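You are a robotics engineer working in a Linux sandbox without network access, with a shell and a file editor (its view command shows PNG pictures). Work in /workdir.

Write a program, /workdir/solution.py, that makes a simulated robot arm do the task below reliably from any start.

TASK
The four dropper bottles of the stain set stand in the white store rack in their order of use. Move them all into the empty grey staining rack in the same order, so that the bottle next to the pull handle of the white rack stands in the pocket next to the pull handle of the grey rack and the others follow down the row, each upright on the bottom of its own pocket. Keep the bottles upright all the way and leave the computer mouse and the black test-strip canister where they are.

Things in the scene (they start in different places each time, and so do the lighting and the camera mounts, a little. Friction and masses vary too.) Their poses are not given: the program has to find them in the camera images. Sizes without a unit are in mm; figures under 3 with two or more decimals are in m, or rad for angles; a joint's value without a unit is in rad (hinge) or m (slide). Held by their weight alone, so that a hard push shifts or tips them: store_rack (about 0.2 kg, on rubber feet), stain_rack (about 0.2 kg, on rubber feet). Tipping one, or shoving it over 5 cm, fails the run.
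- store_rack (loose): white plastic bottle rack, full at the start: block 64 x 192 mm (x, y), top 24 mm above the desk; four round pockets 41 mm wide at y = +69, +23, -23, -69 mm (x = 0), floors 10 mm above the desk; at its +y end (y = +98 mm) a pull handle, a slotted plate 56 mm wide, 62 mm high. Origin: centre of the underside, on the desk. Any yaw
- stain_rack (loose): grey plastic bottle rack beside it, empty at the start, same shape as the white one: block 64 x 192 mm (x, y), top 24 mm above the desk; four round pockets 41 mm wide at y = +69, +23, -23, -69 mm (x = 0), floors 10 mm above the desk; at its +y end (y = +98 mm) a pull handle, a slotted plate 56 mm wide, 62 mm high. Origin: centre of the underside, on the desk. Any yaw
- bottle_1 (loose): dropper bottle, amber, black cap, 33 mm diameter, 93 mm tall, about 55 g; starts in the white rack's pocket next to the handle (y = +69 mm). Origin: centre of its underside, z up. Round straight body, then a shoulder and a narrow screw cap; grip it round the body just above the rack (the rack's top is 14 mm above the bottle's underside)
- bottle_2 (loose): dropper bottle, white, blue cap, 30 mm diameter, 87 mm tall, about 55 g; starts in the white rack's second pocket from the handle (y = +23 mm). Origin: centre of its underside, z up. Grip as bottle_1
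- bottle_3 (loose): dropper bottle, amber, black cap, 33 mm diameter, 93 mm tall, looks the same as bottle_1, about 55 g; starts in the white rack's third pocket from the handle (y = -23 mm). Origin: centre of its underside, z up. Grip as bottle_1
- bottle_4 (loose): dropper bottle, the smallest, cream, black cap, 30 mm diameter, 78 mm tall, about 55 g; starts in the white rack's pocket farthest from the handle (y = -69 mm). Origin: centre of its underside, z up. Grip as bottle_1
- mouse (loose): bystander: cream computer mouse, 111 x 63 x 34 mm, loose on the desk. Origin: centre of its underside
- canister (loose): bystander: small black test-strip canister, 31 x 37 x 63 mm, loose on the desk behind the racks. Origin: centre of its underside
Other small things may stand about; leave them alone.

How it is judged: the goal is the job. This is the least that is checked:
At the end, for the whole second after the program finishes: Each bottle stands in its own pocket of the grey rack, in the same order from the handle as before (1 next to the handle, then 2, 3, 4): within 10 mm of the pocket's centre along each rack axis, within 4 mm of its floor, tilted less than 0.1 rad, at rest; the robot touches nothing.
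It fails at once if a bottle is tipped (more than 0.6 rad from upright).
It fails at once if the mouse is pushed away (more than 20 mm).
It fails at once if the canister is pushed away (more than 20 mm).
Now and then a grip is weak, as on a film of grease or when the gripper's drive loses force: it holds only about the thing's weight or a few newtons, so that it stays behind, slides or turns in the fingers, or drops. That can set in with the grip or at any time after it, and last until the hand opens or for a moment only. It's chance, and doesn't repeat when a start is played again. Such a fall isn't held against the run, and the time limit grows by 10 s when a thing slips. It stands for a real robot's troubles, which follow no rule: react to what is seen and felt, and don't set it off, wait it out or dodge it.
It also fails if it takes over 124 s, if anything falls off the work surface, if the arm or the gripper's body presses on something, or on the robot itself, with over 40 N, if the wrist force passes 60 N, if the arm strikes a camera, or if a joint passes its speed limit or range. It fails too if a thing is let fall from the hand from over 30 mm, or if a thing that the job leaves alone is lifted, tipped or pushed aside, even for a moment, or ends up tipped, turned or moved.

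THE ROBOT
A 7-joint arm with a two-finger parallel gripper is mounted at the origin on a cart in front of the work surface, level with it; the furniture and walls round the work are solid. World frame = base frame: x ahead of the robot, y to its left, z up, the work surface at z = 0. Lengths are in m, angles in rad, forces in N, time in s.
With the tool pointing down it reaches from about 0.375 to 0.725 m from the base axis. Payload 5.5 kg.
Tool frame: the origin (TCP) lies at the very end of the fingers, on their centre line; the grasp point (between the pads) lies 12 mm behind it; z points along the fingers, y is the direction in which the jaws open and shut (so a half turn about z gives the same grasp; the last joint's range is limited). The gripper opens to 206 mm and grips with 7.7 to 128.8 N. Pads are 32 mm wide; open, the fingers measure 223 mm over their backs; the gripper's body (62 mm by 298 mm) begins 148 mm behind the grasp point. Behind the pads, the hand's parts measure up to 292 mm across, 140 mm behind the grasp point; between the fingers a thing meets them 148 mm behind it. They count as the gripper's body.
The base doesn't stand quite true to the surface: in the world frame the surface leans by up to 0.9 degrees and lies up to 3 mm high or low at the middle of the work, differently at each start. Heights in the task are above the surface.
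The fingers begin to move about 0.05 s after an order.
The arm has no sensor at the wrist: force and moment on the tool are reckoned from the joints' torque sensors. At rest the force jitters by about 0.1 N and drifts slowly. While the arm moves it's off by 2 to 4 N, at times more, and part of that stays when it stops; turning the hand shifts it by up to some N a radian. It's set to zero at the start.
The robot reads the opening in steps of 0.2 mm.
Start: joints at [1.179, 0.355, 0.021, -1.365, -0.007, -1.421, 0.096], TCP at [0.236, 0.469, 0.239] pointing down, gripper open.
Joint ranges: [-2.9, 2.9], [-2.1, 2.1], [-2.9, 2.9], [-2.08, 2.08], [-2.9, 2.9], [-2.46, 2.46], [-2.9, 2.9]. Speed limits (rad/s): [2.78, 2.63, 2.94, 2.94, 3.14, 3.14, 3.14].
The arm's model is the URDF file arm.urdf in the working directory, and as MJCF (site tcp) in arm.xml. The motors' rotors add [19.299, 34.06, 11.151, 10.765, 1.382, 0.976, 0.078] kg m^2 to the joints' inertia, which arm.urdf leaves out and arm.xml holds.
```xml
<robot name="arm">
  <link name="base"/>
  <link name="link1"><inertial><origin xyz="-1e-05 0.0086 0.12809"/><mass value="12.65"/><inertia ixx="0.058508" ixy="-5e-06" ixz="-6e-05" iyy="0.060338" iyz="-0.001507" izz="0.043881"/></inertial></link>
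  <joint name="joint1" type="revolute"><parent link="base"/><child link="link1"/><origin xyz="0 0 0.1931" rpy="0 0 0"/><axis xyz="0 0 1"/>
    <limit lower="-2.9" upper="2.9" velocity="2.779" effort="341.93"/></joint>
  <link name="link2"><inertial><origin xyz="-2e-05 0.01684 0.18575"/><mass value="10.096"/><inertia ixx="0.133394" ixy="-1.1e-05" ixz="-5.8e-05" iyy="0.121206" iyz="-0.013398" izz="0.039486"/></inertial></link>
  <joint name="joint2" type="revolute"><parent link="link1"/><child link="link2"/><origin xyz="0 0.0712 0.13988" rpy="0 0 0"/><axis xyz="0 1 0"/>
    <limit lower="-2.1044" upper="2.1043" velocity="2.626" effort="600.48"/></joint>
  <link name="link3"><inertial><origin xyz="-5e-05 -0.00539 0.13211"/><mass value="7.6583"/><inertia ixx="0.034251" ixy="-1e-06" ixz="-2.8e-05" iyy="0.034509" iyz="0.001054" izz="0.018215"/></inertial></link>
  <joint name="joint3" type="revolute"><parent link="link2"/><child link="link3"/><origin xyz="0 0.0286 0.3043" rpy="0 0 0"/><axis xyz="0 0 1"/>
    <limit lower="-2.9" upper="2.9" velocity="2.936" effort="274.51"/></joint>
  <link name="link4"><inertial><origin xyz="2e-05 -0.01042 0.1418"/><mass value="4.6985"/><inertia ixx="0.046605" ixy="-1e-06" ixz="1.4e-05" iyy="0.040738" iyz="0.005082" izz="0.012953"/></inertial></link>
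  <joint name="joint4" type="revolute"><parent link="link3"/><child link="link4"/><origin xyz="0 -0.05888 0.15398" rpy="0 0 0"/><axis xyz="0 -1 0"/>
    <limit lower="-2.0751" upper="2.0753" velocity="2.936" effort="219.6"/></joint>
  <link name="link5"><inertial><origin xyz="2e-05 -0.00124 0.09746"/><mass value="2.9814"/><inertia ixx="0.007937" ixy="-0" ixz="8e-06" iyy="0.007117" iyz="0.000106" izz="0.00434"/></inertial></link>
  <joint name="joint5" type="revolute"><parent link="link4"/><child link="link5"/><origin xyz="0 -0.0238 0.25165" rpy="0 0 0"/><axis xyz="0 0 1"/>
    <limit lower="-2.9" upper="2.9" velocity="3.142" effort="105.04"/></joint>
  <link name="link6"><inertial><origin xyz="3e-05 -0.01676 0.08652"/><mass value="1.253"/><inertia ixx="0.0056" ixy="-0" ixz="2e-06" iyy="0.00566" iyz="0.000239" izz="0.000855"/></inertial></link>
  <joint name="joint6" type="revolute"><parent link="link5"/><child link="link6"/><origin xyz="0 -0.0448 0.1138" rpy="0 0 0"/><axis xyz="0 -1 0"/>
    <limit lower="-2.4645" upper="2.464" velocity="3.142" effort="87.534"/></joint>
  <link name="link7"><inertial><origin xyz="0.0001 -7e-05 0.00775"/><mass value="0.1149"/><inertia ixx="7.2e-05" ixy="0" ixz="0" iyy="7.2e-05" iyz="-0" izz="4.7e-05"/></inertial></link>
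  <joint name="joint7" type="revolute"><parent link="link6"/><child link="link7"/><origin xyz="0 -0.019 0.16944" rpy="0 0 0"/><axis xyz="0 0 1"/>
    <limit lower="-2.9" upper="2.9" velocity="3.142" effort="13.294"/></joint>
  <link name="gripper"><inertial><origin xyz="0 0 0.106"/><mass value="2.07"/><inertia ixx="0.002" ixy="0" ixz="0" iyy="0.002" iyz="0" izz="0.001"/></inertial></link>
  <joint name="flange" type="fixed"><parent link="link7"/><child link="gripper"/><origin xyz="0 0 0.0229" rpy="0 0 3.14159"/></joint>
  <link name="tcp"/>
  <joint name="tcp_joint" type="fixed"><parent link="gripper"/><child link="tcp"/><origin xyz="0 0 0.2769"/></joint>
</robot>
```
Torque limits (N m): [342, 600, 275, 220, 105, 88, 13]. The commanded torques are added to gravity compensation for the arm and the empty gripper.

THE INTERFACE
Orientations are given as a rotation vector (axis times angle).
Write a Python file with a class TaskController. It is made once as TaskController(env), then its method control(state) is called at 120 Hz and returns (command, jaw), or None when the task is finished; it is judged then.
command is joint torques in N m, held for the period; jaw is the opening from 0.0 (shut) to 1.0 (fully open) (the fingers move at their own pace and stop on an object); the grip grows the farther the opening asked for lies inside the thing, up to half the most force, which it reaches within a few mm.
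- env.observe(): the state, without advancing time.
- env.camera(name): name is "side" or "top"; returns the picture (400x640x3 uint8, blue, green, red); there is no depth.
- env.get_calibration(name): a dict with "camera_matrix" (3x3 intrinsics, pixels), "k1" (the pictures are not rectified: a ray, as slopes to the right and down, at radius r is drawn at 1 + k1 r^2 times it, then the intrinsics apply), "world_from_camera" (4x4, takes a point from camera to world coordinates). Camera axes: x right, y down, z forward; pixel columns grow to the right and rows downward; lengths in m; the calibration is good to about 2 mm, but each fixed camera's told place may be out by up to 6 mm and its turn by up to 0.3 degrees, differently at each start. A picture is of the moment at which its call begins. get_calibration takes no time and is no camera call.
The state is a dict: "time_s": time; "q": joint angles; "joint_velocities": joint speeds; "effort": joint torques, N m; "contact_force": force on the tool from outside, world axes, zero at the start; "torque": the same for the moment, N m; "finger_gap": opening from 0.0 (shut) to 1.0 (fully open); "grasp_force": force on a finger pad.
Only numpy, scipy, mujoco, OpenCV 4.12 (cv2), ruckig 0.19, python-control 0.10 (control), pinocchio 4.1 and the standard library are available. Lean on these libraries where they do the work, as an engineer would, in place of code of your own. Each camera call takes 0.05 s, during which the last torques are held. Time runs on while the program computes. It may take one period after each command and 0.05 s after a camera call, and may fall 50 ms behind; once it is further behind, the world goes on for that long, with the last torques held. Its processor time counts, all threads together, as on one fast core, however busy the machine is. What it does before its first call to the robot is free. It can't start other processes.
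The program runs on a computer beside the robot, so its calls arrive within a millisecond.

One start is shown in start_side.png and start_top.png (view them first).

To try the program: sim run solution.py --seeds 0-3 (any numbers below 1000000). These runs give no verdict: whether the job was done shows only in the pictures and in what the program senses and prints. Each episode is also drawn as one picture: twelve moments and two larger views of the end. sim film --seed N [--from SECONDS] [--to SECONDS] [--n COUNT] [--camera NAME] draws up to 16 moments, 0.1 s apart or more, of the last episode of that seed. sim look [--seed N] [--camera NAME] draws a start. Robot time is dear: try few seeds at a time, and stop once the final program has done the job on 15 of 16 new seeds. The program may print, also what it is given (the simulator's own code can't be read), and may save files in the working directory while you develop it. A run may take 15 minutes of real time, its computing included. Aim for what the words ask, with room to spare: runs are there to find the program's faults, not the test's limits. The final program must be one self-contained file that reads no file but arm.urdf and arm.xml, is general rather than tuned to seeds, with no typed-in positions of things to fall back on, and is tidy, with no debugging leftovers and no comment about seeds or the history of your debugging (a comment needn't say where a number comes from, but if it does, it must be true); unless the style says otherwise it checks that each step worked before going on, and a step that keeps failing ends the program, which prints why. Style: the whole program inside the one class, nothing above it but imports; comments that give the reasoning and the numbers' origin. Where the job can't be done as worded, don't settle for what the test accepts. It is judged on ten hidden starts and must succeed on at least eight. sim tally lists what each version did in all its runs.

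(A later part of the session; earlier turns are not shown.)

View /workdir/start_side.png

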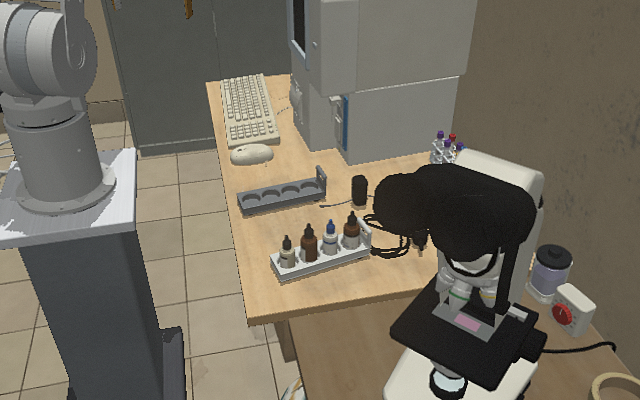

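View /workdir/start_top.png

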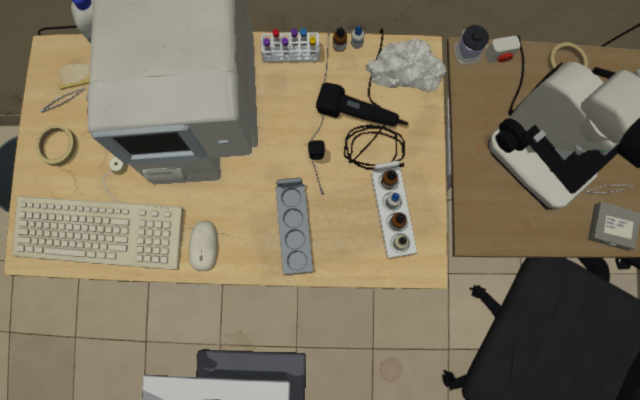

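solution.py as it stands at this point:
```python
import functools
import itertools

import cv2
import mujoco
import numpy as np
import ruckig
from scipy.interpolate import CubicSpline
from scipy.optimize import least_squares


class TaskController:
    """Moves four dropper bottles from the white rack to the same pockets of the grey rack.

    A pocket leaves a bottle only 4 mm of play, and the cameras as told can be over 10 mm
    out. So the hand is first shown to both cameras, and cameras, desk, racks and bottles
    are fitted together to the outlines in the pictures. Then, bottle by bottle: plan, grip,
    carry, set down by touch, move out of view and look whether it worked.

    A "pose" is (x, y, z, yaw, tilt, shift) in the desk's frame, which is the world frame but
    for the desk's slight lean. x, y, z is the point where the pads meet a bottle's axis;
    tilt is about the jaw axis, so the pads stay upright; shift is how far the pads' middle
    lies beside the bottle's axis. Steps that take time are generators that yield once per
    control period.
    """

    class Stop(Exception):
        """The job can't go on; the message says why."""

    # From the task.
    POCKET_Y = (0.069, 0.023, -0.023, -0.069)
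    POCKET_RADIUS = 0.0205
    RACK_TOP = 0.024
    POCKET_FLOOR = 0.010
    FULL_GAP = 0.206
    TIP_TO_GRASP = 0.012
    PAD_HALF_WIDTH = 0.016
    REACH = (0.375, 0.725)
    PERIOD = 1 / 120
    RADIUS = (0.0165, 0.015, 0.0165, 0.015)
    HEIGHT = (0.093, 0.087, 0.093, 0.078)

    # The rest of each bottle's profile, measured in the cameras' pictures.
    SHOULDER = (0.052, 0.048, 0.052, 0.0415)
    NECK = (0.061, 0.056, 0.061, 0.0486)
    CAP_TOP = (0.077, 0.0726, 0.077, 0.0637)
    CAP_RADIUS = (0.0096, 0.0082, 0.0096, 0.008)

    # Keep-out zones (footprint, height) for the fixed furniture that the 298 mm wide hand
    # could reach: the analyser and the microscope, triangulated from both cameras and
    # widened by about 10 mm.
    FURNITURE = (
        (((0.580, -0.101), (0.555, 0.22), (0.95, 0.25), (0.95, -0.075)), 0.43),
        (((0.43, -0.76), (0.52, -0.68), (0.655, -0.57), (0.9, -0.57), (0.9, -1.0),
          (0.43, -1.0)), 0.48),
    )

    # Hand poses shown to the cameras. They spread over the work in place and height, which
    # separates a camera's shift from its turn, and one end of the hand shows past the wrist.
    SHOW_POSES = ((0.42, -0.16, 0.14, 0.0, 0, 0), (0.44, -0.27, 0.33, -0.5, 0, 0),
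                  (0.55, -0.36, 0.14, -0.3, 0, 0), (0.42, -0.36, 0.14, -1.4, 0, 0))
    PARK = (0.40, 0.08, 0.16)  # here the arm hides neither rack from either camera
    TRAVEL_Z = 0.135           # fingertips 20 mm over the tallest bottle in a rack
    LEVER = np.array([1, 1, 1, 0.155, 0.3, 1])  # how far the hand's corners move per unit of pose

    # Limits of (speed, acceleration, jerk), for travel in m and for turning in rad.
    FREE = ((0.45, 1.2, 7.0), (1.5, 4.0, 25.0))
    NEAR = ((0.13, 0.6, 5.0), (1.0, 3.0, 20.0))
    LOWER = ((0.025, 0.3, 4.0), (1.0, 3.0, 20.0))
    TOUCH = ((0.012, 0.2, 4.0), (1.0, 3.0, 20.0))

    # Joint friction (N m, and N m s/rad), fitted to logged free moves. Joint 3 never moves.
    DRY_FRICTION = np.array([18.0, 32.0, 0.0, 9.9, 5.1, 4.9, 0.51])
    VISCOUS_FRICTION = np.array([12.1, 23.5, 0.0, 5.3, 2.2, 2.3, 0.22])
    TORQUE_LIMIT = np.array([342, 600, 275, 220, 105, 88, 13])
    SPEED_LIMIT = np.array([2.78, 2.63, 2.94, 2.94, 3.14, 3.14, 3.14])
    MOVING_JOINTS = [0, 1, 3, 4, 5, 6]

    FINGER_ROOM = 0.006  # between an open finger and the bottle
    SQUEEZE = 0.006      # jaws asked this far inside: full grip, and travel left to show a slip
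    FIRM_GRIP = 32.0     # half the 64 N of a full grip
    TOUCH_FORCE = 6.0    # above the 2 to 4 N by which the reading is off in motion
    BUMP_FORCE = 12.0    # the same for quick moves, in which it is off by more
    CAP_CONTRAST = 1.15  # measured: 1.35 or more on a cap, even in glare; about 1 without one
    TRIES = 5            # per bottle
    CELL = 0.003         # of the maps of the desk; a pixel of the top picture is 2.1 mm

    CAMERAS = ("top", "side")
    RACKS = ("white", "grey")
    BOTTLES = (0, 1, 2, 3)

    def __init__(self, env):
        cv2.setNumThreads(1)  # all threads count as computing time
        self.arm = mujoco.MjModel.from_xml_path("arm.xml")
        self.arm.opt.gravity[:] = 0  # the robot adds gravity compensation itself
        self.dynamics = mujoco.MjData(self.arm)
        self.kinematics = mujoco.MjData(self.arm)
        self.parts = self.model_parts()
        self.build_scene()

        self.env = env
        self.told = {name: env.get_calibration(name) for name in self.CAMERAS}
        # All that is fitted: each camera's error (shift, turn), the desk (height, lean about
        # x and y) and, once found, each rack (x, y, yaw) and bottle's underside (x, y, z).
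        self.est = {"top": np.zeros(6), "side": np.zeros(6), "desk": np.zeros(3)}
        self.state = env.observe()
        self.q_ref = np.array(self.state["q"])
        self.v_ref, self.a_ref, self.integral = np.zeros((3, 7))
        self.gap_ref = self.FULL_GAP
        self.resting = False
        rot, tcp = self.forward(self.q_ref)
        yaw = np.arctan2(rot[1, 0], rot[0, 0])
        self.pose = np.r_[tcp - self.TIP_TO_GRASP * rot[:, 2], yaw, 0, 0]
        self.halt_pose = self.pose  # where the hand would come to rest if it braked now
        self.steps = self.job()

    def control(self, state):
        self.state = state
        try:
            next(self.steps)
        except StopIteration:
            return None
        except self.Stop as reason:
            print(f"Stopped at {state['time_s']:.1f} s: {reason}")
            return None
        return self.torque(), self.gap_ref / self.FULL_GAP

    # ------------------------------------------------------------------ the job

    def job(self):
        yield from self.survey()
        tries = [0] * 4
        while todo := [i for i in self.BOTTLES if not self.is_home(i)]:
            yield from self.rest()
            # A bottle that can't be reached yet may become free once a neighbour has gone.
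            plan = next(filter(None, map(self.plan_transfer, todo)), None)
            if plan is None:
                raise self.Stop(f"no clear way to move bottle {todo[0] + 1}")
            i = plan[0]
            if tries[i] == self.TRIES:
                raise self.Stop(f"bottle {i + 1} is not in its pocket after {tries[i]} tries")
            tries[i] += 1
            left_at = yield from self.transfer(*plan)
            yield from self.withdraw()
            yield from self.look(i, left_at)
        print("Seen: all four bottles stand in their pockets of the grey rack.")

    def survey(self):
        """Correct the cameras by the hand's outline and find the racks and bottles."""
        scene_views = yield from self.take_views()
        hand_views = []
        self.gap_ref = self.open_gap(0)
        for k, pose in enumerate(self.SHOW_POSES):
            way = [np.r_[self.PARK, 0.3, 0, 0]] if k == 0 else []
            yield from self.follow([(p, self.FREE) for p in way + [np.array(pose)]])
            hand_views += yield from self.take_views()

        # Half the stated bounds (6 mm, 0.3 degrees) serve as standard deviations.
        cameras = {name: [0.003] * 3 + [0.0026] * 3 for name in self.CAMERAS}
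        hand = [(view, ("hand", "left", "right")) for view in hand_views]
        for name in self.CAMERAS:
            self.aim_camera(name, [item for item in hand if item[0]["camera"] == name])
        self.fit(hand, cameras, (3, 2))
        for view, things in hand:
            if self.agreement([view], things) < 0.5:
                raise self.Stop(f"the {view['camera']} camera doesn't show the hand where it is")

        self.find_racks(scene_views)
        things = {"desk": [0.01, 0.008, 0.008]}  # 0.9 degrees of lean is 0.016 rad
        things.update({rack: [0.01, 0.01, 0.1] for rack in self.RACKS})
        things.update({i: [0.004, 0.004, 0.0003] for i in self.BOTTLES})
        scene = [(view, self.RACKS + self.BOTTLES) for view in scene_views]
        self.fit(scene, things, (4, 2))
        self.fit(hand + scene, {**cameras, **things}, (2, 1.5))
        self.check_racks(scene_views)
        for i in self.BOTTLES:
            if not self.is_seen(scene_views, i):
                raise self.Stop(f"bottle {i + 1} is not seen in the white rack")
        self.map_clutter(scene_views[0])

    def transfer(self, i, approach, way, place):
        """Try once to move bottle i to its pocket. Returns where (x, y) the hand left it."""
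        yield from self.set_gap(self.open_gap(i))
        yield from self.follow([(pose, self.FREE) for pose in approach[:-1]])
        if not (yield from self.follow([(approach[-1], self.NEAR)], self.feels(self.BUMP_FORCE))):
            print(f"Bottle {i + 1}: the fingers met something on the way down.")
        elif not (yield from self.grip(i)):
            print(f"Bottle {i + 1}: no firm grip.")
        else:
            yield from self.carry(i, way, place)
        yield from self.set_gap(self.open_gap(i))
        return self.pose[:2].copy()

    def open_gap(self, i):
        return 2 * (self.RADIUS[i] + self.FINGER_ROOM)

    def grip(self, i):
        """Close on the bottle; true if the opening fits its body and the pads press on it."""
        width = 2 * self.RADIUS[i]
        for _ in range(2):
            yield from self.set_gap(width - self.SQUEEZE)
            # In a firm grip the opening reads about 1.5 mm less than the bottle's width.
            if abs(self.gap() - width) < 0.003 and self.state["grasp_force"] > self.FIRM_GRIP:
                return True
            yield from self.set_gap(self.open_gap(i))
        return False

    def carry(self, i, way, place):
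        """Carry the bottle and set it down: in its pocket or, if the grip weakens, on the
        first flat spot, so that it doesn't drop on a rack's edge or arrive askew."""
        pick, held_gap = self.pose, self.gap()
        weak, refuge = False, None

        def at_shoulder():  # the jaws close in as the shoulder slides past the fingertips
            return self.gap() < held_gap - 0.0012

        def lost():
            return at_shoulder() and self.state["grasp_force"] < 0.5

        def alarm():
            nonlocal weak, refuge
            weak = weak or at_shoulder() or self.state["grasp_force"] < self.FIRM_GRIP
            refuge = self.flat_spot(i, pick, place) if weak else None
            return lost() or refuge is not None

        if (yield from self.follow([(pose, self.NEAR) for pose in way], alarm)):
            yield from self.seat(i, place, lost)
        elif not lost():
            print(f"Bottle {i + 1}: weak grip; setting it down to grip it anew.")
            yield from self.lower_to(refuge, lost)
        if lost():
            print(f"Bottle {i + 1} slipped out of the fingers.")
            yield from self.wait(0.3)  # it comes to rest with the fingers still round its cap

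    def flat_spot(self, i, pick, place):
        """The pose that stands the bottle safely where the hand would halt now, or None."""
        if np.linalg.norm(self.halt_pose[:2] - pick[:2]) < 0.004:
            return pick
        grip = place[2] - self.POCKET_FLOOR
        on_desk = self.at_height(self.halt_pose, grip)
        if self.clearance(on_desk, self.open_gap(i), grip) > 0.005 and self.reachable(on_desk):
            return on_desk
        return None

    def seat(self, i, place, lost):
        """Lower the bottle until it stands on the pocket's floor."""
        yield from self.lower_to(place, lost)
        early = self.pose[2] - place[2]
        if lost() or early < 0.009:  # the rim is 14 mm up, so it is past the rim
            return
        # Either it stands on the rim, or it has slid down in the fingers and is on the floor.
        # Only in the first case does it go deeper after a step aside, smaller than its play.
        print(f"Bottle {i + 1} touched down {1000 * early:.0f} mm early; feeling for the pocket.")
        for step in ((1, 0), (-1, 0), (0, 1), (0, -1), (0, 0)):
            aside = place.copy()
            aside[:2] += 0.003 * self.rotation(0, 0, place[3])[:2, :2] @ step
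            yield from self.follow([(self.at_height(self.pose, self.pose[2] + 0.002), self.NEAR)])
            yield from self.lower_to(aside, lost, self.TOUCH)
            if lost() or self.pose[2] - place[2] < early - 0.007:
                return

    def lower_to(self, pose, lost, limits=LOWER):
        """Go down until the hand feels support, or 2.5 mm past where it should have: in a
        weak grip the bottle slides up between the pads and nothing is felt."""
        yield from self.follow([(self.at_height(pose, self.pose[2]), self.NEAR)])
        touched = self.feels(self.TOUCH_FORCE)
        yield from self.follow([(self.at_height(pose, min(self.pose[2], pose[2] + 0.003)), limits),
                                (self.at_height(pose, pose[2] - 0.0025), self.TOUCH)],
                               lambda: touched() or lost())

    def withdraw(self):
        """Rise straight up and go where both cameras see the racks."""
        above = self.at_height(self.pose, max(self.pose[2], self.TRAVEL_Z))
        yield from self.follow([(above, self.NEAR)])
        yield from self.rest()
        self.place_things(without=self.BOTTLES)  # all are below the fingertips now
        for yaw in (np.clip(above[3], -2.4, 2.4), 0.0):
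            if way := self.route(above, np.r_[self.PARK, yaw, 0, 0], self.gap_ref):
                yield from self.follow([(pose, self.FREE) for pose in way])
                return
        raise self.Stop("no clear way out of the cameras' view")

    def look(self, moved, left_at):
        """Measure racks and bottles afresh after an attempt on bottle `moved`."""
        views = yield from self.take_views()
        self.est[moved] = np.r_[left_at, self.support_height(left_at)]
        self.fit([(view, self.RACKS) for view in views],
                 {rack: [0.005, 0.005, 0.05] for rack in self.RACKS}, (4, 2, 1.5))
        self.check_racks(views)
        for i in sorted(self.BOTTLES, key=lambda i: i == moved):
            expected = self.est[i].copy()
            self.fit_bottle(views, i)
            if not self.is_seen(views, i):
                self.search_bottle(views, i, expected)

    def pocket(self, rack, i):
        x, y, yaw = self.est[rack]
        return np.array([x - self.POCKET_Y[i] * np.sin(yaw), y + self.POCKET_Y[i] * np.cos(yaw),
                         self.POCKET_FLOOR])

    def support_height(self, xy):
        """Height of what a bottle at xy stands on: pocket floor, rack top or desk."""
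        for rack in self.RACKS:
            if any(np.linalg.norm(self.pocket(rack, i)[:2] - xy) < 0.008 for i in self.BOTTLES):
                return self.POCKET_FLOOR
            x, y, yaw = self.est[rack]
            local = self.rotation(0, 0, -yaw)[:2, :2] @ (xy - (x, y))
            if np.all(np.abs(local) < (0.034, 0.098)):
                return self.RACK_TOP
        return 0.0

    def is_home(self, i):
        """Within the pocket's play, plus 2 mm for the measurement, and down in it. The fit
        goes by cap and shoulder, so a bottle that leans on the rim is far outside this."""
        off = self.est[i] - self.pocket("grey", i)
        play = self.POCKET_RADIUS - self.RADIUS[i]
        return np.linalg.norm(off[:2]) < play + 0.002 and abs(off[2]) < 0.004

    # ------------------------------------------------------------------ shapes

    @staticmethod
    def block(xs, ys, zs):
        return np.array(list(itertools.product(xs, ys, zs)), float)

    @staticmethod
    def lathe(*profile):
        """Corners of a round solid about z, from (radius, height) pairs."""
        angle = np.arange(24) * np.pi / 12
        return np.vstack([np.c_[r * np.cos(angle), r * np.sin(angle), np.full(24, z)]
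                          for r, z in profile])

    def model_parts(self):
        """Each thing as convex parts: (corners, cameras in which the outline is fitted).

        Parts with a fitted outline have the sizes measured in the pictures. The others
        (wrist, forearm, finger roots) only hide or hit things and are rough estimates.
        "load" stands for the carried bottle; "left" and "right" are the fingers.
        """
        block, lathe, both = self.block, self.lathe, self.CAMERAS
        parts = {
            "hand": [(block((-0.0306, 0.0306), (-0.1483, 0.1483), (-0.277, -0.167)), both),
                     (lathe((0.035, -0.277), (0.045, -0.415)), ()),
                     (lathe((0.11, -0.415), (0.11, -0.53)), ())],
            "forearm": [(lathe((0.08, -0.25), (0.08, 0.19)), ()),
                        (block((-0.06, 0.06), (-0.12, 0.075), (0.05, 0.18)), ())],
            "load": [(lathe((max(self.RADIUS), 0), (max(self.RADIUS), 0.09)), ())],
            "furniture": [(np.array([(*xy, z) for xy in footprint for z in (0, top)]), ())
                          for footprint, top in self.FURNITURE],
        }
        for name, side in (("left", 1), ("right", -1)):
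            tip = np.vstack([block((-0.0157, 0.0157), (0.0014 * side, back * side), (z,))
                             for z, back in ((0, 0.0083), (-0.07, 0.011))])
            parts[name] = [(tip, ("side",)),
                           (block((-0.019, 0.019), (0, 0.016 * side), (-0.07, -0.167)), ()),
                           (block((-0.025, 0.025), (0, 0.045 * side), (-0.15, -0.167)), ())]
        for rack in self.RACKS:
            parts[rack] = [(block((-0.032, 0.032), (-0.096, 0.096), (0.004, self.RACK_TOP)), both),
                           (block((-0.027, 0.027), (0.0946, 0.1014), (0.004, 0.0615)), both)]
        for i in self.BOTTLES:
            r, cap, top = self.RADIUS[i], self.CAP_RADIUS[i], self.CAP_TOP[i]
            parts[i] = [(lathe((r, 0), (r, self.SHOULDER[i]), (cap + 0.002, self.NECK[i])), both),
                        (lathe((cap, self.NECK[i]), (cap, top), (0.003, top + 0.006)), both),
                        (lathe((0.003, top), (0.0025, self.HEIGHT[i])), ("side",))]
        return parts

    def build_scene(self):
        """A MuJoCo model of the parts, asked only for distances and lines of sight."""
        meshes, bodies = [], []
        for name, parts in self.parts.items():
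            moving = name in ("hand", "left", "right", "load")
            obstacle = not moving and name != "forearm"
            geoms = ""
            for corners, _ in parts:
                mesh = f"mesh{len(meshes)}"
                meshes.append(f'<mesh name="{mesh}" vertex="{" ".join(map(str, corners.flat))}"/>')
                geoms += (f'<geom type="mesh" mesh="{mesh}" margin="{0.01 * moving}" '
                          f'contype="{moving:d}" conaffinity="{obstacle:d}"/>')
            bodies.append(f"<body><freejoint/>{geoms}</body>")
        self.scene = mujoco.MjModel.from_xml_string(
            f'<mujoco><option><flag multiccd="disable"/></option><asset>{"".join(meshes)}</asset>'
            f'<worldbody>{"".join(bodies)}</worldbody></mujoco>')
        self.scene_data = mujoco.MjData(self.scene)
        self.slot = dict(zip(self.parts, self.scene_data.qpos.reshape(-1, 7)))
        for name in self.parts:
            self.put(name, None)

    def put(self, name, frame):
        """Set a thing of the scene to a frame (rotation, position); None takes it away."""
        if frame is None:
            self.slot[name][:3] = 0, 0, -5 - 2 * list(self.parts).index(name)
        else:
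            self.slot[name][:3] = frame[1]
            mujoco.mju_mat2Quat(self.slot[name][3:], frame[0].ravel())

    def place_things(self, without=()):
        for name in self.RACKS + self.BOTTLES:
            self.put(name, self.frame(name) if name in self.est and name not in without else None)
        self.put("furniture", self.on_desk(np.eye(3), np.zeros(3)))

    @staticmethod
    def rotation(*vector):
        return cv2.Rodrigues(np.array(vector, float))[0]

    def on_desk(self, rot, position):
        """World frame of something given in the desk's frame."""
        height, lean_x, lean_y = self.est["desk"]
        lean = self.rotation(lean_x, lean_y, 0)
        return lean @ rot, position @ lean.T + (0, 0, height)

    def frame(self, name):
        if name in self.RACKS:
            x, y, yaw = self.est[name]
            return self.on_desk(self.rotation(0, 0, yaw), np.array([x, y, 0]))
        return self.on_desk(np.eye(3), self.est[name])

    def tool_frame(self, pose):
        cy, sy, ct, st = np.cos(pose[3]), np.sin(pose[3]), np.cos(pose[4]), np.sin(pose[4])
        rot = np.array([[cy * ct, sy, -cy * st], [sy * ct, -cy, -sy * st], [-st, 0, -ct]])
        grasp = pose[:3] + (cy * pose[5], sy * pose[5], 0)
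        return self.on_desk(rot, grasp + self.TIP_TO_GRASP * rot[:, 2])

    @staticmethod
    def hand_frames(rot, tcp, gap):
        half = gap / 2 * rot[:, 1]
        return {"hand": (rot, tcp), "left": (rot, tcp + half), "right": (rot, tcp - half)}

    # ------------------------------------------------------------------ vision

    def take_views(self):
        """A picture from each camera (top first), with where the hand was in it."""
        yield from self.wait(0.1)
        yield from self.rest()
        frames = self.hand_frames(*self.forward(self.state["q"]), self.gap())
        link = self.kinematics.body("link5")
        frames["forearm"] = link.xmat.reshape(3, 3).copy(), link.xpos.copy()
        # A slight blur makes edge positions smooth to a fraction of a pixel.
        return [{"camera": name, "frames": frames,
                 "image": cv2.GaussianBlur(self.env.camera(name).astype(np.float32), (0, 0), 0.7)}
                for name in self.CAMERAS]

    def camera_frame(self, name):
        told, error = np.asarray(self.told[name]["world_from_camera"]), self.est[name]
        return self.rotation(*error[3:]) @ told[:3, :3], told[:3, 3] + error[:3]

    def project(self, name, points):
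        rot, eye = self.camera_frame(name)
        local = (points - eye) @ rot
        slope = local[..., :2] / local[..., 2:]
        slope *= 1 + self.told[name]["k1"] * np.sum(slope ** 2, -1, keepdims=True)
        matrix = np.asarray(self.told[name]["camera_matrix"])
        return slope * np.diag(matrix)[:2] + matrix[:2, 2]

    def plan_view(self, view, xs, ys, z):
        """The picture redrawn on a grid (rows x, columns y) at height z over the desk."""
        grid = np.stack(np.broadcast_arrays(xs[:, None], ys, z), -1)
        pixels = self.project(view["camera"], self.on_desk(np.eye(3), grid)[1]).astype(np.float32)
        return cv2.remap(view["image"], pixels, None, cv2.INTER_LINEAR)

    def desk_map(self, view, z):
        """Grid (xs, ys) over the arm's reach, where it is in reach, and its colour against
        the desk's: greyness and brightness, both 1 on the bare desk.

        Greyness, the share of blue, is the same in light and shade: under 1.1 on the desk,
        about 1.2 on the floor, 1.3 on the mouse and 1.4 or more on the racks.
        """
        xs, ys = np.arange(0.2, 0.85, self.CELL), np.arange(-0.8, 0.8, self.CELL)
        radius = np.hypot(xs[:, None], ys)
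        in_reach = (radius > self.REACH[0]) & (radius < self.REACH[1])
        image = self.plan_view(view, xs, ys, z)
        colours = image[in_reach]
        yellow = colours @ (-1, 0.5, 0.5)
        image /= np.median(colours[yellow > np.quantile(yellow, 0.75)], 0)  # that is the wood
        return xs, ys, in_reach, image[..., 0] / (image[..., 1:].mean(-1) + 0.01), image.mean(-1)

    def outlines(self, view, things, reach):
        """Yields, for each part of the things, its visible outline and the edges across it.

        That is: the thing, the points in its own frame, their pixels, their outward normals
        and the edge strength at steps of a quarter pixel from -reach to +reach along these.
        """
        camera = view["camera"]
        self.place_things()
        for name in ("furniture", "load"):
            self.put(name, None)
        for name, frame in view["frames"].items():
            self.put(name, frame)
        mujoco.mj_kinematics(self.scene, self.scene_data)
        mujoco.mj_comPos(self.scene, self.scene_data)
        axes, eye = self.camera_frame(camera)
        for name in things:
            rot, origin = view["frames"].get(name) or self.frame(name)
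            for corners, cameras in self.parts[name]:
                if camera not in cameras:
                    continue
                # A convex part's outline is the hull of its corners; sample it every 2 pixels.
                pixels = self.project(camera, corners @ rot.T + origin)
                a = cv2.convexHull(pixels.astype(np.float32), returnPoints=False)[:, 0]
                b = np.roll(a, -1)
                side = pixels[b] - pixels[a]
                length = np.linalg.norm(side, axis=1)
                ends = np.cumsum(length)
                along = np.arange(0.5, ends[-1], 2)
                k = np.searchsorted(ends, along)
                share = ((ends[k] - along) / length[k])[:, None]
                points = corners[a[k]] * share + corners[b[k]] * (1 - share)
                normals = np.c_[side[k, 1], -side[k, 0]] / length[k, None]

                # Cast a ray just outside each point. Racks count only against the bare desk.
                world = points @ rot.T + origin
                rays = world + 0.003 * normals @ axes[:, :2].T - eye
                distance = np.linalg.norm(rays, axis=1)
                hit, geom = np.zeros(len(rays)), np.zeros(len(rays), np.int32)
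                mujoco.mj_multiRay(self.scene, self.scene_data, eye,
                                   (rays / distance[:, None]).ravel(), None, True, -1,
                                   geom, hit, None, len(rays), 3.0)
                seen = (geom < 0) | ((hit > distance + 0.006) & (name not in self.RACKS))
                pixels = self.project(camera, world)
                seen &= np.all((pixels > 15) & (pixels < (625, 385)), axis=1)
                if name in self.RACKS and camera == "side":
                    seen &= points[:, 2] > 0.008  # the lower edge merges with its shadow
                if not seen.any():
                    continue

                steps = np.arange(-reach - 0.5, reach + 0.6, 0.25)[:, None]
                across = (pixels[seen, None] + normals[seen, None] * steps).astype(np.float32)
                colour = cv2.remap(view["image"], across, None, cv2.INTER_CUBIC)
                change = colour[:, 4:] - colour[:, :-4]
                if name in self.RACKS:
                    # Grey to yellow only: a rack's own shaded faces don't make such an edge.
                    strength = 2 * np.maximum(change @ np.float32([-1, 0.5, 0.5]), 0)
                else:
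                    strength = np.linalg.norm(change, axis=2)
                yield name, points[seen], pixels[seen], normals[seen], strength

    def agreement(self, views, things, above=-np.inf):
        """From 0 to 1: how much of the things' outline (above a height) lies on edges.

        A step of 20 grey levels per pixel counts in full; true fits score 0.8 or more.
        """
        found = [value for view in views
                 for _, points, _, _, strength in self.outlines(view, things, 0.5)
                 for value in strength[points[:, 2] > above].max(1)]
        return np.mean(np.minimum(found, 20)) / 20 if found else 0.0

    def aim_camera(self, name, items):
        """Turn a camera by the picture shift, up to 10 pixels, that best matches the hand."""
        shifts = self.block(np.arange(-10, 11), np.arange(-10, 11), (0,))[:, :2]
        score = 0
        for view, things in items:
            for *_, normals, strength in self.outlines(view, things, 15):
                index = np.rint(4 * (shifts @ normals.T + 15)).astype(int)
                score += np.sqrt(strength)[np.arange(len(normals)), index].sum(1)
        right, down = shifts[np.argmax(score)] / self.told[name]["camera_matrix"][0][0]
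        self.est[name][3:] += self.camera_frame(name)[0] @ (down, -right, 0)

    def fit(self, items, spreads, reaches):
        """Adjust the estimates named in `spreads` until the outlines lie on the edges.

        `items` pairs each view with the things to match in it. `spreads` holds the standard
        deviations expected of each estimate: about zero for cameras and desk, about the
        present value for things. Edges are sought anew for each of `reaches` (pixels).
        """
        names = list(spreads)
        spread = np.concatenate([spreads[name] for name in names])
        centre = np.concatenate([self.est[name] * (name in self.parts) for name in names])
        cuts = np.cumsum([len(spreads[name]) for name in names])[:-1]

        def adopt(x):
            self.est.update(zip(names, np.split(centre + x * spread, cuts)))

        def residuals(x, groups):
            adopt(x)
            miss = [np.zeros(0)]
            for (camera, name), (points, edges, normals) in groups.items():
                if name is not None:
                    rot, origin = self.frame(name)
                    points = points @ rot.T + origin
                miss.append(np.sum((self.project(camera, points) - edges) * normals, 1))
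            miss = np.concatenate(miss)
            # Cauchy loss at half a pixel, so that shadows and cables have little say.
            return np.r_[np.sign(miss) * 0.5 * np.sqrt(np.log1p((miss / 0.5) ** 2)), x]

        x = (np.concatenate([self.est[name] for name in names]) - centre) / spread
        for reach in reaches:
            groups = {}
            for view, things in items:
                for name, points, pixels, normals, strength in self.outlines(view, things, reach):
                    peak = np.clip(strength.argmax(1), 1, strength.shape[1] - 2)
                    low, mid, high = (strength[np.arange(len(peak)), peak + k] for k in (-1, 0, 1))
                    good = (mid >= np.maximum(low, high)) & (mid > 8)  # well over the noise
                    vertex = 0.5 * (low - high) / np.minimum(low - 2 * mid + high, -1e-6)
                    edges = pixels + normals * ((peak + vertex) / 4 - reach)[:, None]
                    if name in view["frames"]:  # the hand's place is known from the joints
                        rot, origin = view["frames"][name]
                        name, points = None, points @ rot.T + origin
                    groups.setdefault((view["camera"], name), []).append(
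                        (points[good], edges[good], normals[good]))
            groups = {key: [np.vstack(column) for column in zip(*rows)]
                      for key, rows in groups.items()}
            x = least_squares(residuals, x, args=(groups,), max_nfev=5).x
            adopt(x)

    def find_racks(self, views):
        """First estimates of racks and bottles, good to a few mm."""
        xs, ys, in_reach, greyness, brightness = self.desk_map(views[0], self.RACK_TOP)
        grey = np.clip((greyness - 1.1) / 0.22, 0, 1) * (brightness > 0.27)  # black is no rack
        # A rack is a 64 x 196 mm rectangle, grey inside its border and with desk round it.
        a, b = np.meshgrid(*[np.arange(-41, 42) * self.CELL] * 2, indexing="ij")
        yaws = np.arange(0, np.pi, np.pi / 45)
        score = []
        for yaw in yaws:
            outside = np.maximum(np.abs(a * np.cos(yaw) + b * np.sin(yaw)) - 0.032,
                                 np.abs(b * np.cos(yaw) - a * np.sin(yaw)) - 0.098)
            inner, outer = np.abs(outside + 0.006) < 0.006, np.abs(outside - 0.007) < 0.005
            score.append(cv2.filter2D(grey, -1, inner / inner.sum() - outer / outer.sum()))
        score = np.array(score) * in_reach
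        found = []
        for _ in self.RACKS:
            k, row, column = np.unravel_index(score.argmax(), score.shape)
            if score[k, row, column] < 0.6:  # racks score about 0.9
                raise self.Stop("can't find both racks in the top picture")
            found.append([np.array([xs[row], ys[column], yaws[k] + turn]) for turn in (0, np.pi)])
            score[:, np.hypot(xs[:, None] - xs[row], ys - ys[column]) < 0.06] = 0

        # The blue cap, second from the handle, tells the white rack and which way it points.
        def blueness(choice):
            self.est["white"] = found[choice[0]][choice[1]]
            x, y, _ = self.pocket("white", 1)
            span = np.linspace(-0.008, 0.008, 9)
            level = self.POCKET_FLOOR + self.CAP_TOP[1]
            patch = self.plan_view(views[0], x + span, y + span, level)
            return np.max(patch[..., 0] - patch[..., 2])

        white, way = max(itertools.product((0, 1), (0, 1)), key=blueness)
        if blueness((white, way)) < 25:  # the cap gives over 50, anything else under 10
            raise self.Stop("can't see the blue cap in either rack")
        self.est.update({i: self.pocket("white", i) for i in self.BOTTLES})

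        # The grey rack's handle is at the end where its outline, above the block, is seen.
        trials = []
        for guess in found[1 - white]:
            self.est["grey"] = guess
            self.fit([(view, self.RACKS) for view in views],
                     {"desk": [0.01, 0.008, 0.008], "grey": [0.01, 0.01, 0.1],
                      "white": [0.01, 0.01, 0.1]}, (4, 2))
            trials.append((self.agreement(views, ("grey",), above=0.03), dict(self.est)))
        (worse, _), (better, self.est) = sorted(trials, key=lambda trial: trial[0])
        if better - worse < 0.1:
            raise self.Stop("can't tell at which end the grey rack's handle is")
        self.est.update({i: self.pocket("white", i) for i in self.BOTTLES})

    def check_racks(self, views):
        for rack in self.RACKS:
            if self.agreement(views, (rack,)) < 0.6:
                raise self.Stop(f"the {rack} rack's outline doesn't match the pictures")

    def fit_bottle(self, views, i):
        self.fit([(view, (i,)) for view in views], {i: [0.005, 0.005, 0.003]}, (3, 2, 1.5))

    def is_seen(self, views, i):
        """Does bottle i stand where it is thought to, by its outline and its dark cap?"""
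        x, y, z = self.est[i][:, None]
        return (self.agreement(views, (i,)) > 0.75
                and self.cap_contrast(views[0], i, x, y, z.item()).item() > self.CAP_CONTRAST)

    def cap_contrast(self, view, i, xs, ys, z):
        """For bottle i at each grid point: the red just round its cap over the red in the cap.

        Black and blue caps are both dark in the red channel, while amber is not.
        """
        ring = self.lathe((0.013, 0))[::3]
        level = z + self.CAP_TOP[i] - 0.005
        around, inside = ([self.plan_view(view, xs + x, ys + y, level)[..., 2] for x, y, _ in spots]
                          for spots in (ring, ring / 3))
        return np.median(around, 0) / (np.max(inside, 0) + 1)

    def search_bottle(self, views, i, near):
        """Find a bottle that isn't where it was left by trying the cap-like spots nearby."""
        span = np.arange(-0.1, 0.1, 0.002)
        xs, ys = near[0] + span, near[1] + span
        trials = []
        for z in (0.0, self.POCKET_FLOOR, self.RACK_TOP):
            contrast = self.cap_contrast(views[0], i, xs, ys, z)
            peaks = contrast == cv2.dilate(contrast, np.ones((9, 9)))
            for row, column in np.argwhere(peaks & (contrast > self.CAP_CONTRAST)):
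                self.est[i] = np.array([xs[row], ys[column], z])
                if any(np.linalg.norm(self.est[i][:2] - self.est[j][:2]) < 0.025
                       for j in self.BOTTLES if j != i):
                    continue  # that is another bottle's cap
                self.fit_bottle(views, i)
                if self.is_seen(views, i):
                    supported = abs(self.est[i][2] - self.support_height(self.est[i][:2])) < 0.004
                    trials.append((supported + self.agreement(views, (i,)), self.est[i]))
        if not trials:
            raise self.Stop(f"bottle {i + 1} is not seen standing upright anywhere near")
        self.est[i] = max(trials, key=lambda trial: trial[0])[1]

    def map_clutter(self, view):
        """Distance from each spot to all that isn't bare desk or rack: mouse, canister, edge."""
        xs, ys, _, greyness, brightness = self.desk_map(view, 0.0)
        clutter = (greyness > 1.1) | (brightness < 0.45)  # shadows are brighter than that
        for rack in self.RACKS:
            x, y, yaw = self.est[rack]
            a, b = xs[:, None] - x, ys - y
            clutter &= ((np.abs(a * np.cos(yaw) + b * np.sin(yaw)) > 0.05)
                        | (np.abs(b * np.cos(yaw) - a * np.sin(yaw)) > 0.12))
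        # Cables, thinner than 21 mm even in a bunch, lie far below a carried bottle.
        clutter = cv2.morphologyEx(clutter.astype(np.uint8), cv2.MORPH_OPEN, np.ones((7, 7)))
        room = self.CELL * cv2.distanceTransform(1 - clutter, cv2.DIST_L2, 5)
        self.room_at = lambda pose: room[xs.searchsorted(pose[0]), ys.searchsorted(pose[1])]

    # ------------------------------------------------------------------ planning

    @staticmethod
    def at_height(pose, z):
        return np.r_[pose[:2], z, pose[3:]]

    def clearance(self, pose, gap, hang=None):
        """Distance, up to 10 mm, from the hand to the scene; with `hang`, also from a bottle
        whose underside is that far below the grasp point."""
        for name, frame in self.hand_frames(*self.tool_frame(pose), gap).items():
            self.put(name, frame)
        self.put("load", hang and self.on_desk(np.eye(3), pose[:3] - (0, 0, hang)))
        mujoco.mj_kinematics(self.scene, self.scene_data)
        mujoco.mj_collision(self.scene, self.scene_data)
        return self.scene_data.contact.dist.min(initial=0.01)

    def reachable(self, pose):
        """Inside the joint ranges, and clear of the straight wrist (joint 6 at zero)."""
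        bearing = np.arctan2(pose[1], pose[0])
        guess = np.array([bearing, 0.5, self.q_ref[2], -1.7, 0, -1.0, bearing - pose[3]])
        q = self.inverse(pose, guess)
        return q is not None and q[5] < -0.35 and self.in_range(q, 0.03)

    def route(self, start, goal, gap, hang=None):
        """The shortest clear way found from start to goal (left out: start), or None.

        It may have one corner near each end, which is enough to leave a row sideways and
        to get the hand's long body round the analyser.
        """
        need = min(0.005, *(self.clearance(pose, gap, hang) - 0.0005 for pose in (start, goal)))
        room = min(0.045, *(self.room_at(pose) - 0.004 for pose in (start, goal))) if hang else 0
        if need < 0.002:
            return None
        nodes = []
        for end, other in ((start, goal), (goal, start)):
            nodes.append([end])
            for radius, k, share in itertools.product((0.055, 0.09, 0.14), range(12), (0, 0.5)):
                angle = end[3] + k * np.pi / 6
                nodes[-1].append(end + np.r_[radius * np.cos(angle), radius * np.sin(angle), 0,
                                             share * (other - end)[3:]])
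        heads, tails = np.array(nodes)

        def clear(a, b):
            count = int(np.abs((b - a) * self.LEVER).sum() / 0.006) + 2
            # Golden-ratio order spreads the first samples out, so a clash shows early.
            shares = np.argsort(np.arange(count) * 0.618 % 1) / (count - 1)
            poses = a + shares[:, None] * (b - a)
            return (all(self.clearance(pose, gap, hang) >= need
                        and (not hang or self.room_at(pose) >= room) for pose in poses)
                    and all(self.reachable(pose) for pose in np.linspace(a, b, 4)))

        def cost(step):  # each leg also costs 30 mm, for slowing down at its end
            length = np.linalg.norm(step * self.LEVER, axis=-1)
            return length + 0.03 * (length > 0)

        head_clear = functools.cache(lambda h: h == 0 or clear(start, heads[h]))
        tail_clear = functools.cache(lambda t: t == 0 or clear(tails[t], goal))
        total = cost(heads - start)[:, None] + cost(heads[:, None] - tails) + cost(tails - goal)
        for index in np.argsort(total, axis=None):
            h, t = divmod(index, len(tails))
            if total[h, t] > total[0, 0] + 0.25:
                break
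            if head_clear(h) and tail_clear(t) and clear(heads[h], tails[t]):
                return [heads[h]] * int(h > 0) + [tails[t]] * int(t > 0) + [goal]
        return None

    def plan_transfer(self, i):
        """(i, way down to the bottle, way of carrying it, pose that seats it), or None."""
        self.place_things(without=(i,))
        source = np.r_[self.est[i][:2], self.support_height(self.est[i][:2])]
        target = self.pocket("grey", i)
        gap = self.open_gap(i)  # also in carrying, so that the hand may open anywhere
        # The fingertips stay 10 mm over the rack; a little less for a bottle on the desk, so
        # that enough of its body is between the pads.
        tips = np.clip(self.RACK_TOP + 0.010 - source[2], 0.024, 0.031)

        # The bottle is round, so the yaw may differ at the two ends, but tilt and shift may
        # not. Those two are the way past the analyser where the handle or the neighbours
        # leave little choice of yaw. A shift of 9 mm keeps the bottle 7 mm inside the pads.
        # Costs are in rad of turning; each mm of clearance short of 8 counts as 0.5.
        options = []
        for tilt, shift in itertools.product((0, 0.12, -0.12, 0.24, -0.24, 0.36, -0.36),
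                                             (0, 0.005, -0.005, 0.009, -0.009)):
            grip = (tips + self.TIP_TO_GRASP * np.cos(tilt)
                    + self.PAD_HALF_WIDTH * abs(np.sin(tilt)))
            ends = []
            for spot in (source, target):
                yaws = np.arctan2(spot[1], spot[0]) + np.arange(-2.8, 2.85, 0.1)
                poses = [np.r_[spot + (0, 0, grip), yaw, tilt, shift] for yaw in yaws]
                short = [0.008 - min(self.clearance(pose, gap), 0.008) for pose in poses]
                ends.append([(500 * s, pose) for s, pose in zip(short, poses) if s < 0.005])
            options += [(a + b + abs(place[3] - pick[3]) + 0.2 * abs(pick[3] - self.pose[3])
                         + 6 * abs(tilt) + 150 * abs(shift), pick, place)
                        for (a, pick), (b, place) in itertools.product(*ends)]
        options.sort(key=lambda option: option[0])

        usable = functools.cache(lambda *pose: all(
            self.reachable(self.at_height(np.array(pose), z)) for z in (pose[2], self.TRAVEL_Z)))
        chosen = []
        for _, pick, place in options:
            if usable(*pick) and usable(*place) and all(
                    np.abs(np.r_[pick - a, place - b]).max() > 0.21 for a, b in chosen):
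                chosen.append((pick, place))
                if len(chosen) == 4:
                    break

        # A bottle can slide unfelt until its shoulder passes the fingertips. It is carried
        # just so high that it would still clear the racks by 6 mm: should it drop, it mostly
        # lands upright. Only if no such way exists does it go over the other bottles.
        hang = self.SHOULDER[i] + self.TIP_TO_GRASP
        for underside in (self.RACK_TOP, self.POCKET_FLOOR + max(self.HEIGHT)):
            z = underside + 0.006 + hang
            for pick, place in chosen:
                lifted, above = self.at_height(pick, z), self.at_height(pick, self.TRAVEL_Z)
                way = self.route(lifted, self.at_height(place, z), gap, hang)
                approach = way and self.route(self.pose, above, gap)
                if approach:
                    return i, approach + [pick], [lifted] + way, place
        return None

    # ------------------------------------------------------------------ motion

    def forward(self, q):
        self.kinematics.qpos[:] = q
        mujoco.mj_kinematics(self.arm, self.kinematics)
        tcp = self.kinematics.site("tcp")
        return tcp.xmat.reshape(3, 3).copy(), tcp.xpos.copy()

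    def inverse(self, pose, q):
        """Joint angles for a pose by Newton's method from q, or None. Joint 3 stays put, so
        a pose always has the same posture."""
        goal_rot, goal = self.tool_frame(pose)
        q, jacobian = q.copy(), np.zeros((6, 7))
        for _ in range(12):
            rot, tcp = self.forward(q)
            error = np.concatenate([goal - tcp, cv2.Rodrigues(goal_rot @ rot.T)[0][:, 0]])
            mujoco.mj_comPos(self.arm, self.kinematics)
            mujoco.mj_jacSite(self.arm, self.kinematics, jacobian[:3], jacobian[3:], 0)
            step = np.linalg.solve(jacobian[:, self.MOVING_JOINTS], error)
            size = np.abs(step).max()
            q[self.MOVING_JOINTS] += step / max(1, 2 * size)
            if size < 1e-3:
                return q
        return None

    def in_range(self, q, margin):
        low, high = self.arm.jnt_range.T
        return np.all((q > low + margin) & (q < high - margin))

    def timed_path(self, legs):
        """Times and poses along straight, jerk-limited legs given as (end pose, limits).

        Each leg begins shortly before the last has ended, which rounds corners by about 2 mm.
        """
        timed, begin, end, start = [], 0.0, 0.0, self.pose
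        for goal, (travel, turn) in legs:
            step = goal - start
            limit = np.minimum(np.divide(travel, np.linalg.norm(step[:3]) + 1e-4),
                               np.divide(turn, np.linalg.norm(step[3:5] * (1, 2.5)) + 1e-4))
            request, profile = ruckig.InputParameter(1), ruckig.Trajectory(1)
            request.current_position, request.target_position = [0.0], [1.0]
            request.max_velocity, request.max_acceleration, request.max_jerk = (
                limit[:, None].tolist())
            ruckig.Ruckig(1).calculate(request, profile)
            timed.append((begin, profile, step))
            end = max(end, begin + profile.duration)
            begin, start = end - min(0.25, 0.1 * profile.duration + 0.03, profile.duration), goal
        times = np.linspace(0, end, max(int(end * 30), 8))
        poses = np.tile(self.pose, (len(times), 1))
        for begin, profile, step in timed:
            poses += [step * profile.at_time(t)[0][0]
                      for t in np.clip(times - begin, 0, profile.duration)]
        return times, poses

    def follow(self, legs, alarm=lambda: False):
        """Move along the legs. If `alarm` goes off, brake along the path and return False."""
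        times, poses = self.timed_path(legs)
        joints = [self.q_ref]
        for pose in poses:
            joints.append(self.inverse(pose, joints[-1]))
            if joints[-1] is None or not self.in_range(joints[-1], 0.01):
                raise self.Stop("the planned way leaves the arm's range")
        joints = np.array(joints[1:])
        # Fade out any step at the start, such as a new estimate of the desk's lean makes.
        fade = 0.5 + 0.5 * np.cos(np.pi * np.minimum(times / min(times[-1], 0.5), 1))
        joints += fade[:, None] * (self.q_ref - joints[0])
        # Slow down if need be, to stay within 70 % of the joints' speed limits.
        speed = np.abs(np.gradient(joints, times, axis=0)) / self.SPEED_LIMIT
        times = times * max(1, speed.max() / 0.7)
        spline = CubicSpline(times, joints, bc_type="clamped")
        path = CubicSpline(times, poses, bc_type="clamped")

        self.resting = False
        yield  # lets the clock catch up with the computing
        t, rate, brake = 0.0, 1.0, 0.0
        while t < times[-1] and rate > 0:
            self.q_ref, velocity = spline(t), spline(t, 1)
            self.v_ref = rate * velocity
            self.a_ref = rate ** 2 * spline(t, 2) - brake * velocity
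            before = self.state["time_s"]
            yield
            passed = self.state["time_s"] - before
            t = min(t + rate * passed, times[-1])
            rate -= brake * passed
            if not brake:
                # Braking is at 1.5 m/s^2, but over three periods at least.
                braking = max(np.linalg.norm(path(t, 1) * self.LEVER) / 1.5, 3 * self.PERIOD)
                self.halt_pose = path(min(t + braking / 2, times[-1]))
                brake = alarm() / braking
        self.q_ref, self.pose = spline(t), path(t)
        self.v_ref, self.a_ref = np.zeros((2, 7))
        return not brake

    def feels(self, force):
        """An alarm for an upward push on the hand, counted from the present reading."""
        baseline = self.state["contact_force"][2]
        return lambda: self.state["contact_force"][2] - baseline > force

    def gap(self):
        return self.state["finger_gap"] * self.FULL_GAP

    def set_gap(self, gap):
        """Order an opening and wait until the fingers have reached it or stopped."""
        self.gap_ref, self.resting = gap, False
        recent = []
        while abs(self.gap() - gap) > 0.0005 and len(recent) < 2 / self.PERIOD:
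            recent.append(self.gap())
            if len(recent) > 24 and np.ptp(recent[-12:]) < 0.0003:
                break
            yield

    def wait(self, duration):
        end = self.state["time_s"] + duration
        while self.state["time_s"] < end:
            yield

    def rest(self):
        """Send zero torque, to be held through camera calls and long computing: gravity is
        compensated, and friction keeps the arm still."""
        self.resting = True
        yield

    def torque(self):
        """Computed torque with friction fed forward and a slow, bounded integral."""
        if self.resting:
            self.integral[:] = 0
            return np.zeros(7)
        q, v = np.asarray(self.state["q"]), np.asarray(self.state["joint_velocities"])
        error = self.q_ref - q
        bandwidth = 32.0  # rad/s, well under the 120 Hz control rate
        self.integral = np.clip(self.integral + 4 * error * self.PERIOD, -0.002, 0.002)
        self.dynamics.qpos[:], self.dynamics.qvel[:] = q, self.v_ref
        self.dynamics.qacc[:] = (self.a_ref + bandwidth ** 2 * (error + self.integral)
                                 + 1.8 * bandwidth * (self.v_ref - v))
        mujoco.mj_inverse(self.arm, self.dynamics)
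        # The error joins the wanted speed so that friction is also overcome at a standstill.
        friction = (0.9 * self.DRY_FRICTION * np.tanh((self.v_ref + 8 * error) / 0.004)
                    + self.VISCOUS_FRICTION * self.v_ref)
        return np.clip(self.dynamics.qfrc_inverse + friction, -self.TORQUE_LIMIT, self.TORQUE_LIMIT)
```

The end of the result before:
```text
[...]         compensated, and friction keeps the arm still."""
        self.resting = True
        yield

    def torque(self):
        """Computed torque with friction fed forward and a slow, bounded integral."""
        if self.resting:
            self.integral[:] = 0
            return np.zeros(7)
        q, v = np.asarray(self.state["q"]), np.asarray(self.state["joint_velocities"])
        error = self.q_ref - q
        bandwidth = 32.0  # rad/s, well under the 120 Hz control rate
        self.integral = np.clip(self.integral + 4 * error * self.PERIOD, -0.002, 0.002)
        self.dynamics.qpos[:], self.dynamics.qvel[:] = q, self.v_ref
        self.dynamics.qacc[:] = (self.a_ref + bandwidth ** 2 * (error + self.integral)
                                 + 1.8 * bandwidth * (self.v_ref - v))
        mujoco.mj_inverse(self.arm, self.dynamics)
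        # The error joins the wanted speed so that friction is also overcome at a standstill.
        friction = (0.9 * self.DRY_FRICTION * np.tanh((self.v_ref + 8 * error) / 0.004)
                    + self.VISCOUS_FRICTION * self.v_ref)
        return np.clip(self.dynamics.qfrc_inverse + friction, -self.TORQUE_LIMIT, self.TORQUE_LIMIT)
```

```bash
cd /workdir; python3 - <<'E'
s=open('solution.py').read()
def rep(a,b):
    global s
    assert s.count(a)==1,(a,s.count(a)); s=s.replace(a,b)
rep('''        for k, pose in enumerate(self.SHOW_POSES):
            way = [np.r_[self.PARK, 0.3, 0, 0]] if k == 0 else []
            yield from self.follow([(p, self.FREE) for p in way + [np.array(pose)]])
''','''        # By way of the parking place, the hand passes well in front of the analyser.
        yield from self.follow([(np.r_[self.PARK, 0.3, 0, 0], self.FREE)])
        for pose in self.SHOW_POSES:
            yield from self.follow([(np.array(pose), self.FREE)])
''')
rep("true fits score 0.8 or more.","true fits score about 0.8 or more.")
rep("    TORQUE_LIMIT = np.array([342, 600, 275, 220, 105, 88, 13])\n    SPEED_LIMIT = np.array([2.78, 2.63, 2.94, 2.94, 3.14, 3.14, 3.14])\n","")
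rep("    HEIGHT = (0.093, 0.087, 0.093, 0.078)\n","    HEIGHT = (0.093, 0.087, 0.093, 0.078)\n    TORQUE_LIMIT = np.array([342, 600, 275, 220, 105, 88, 13])\n    SPEED_LIMIT = np.array([2.78, 2.63, 2.94, 2.94, 3.14, 3.14, 3.14])\n")
open('solution.py','w').write(s)
E
sim run solution.py --seeds 100-107
```

```text
seed 100: ran (55.73 s, 2.08 s of it while the program computed)
  peaks (forces smoothed over 0.04 s; joint_speed as a share of its limit): {'wrist_N': 16.8, 'joint_speed': 0.56}
  printed:
    Seen: all four bottles stand in their pockets of the grey rack.
seed 101: ran (53.64 s, 1.92 s of it while the program computed)
  peaks (forces smoothed over 0.04 s; joint_speed as a share of its limit): {'wrist_N': 19.09, 'joint_speed': 0.43}
  printed:
    Seen: all four bottles stand in their pockets of the grey rack.
seed 102: ran (63.8 s, 2.2 s of it while the program computed)
  peaks (forces smoothed over 0.04 s; joint_speed as a share of its limit): {'wrist_N': 27.7, 'joint_speed': 0.54}
  printed:
    Bottle 3: weak grip; setting it down to grip it anew.
    Seen: all four bottles stand in their pockets of the grey rack.
seed 103: ran (63.37 s, 2.28 s of it while the program computed)
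  peaks (forces smoothed over 0.04 s; joint_speed as a share of its limit): {'wrist_N': 17.96, 'joint_speed': 0.61}
  printed:
    Bottle 3: weak grip; setting it down to grip it anew.
    Seen: all four bottles stand in their pockets of the grey rack.
seed 104: ran (51.7 s, 1.89 s of it while the program computed)
  peaks (forces smoothed over 0.04 s; joint_speed as a share of its limit): {'wrist_N': 18.09, 'joint_speed': 0.45}
  printed:
    Seen: all four bottles stand in their pockets of the grey rack.
seed 105: ran (8.75 s, 0.35 s of it while the program computed)
  peaks (forces smoothed over 0.04 s; joint_speed as a share of its limit): {'wrist_N': 2.68, 'joint_speed': 0.43}
  printed:
    Stopped at 7.0 s: can't tell at which end the grey rack's handle is
seed 106: ran (56.43 s, 1.96 s of it while the program computed)
  peaks (forces smoothed over 0.04 s; joint_speed as a share of its limit): {'wrist_N': 14.1, 'joint_speed': 0.56}
  printed:
    Seen: all four bottles stand in their pockets of the grey rack.
seed 107: ran (60.93 s, 2.23 s of it while the program computed)
  peaks (forces smoothed over 0.04 s; joint_speed as a share of its limit): {'wrist_N': 19.51, 'joint_speed': 0.47}
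  printed:
    Bottle 3: weak grip; setting it down to grip it anew.
    Seen: all four bottles stand in their pockets of the grey rack.
seed 100 drawn, picture: /workdir/pics/film_39_100.png
seed 101 drawn, picture: /workdir/pics/film_39_101.png
seed 102 drawn, picture: /workdir/pics/film_39_102.png
seed 103 drawn, picture: /workdir/pics/film_39_103.png
seed 104 drawn, picture: /workdir/pics/film_39_104.png
seed 105 drawn, picture: /workdir/pics/film_39_105.png
seed 106 drawn, picture: /workdir/pics/film_39_106.png
seed 107 drawn, picture: /workdir/pics/film_39_107.png
8 run
```

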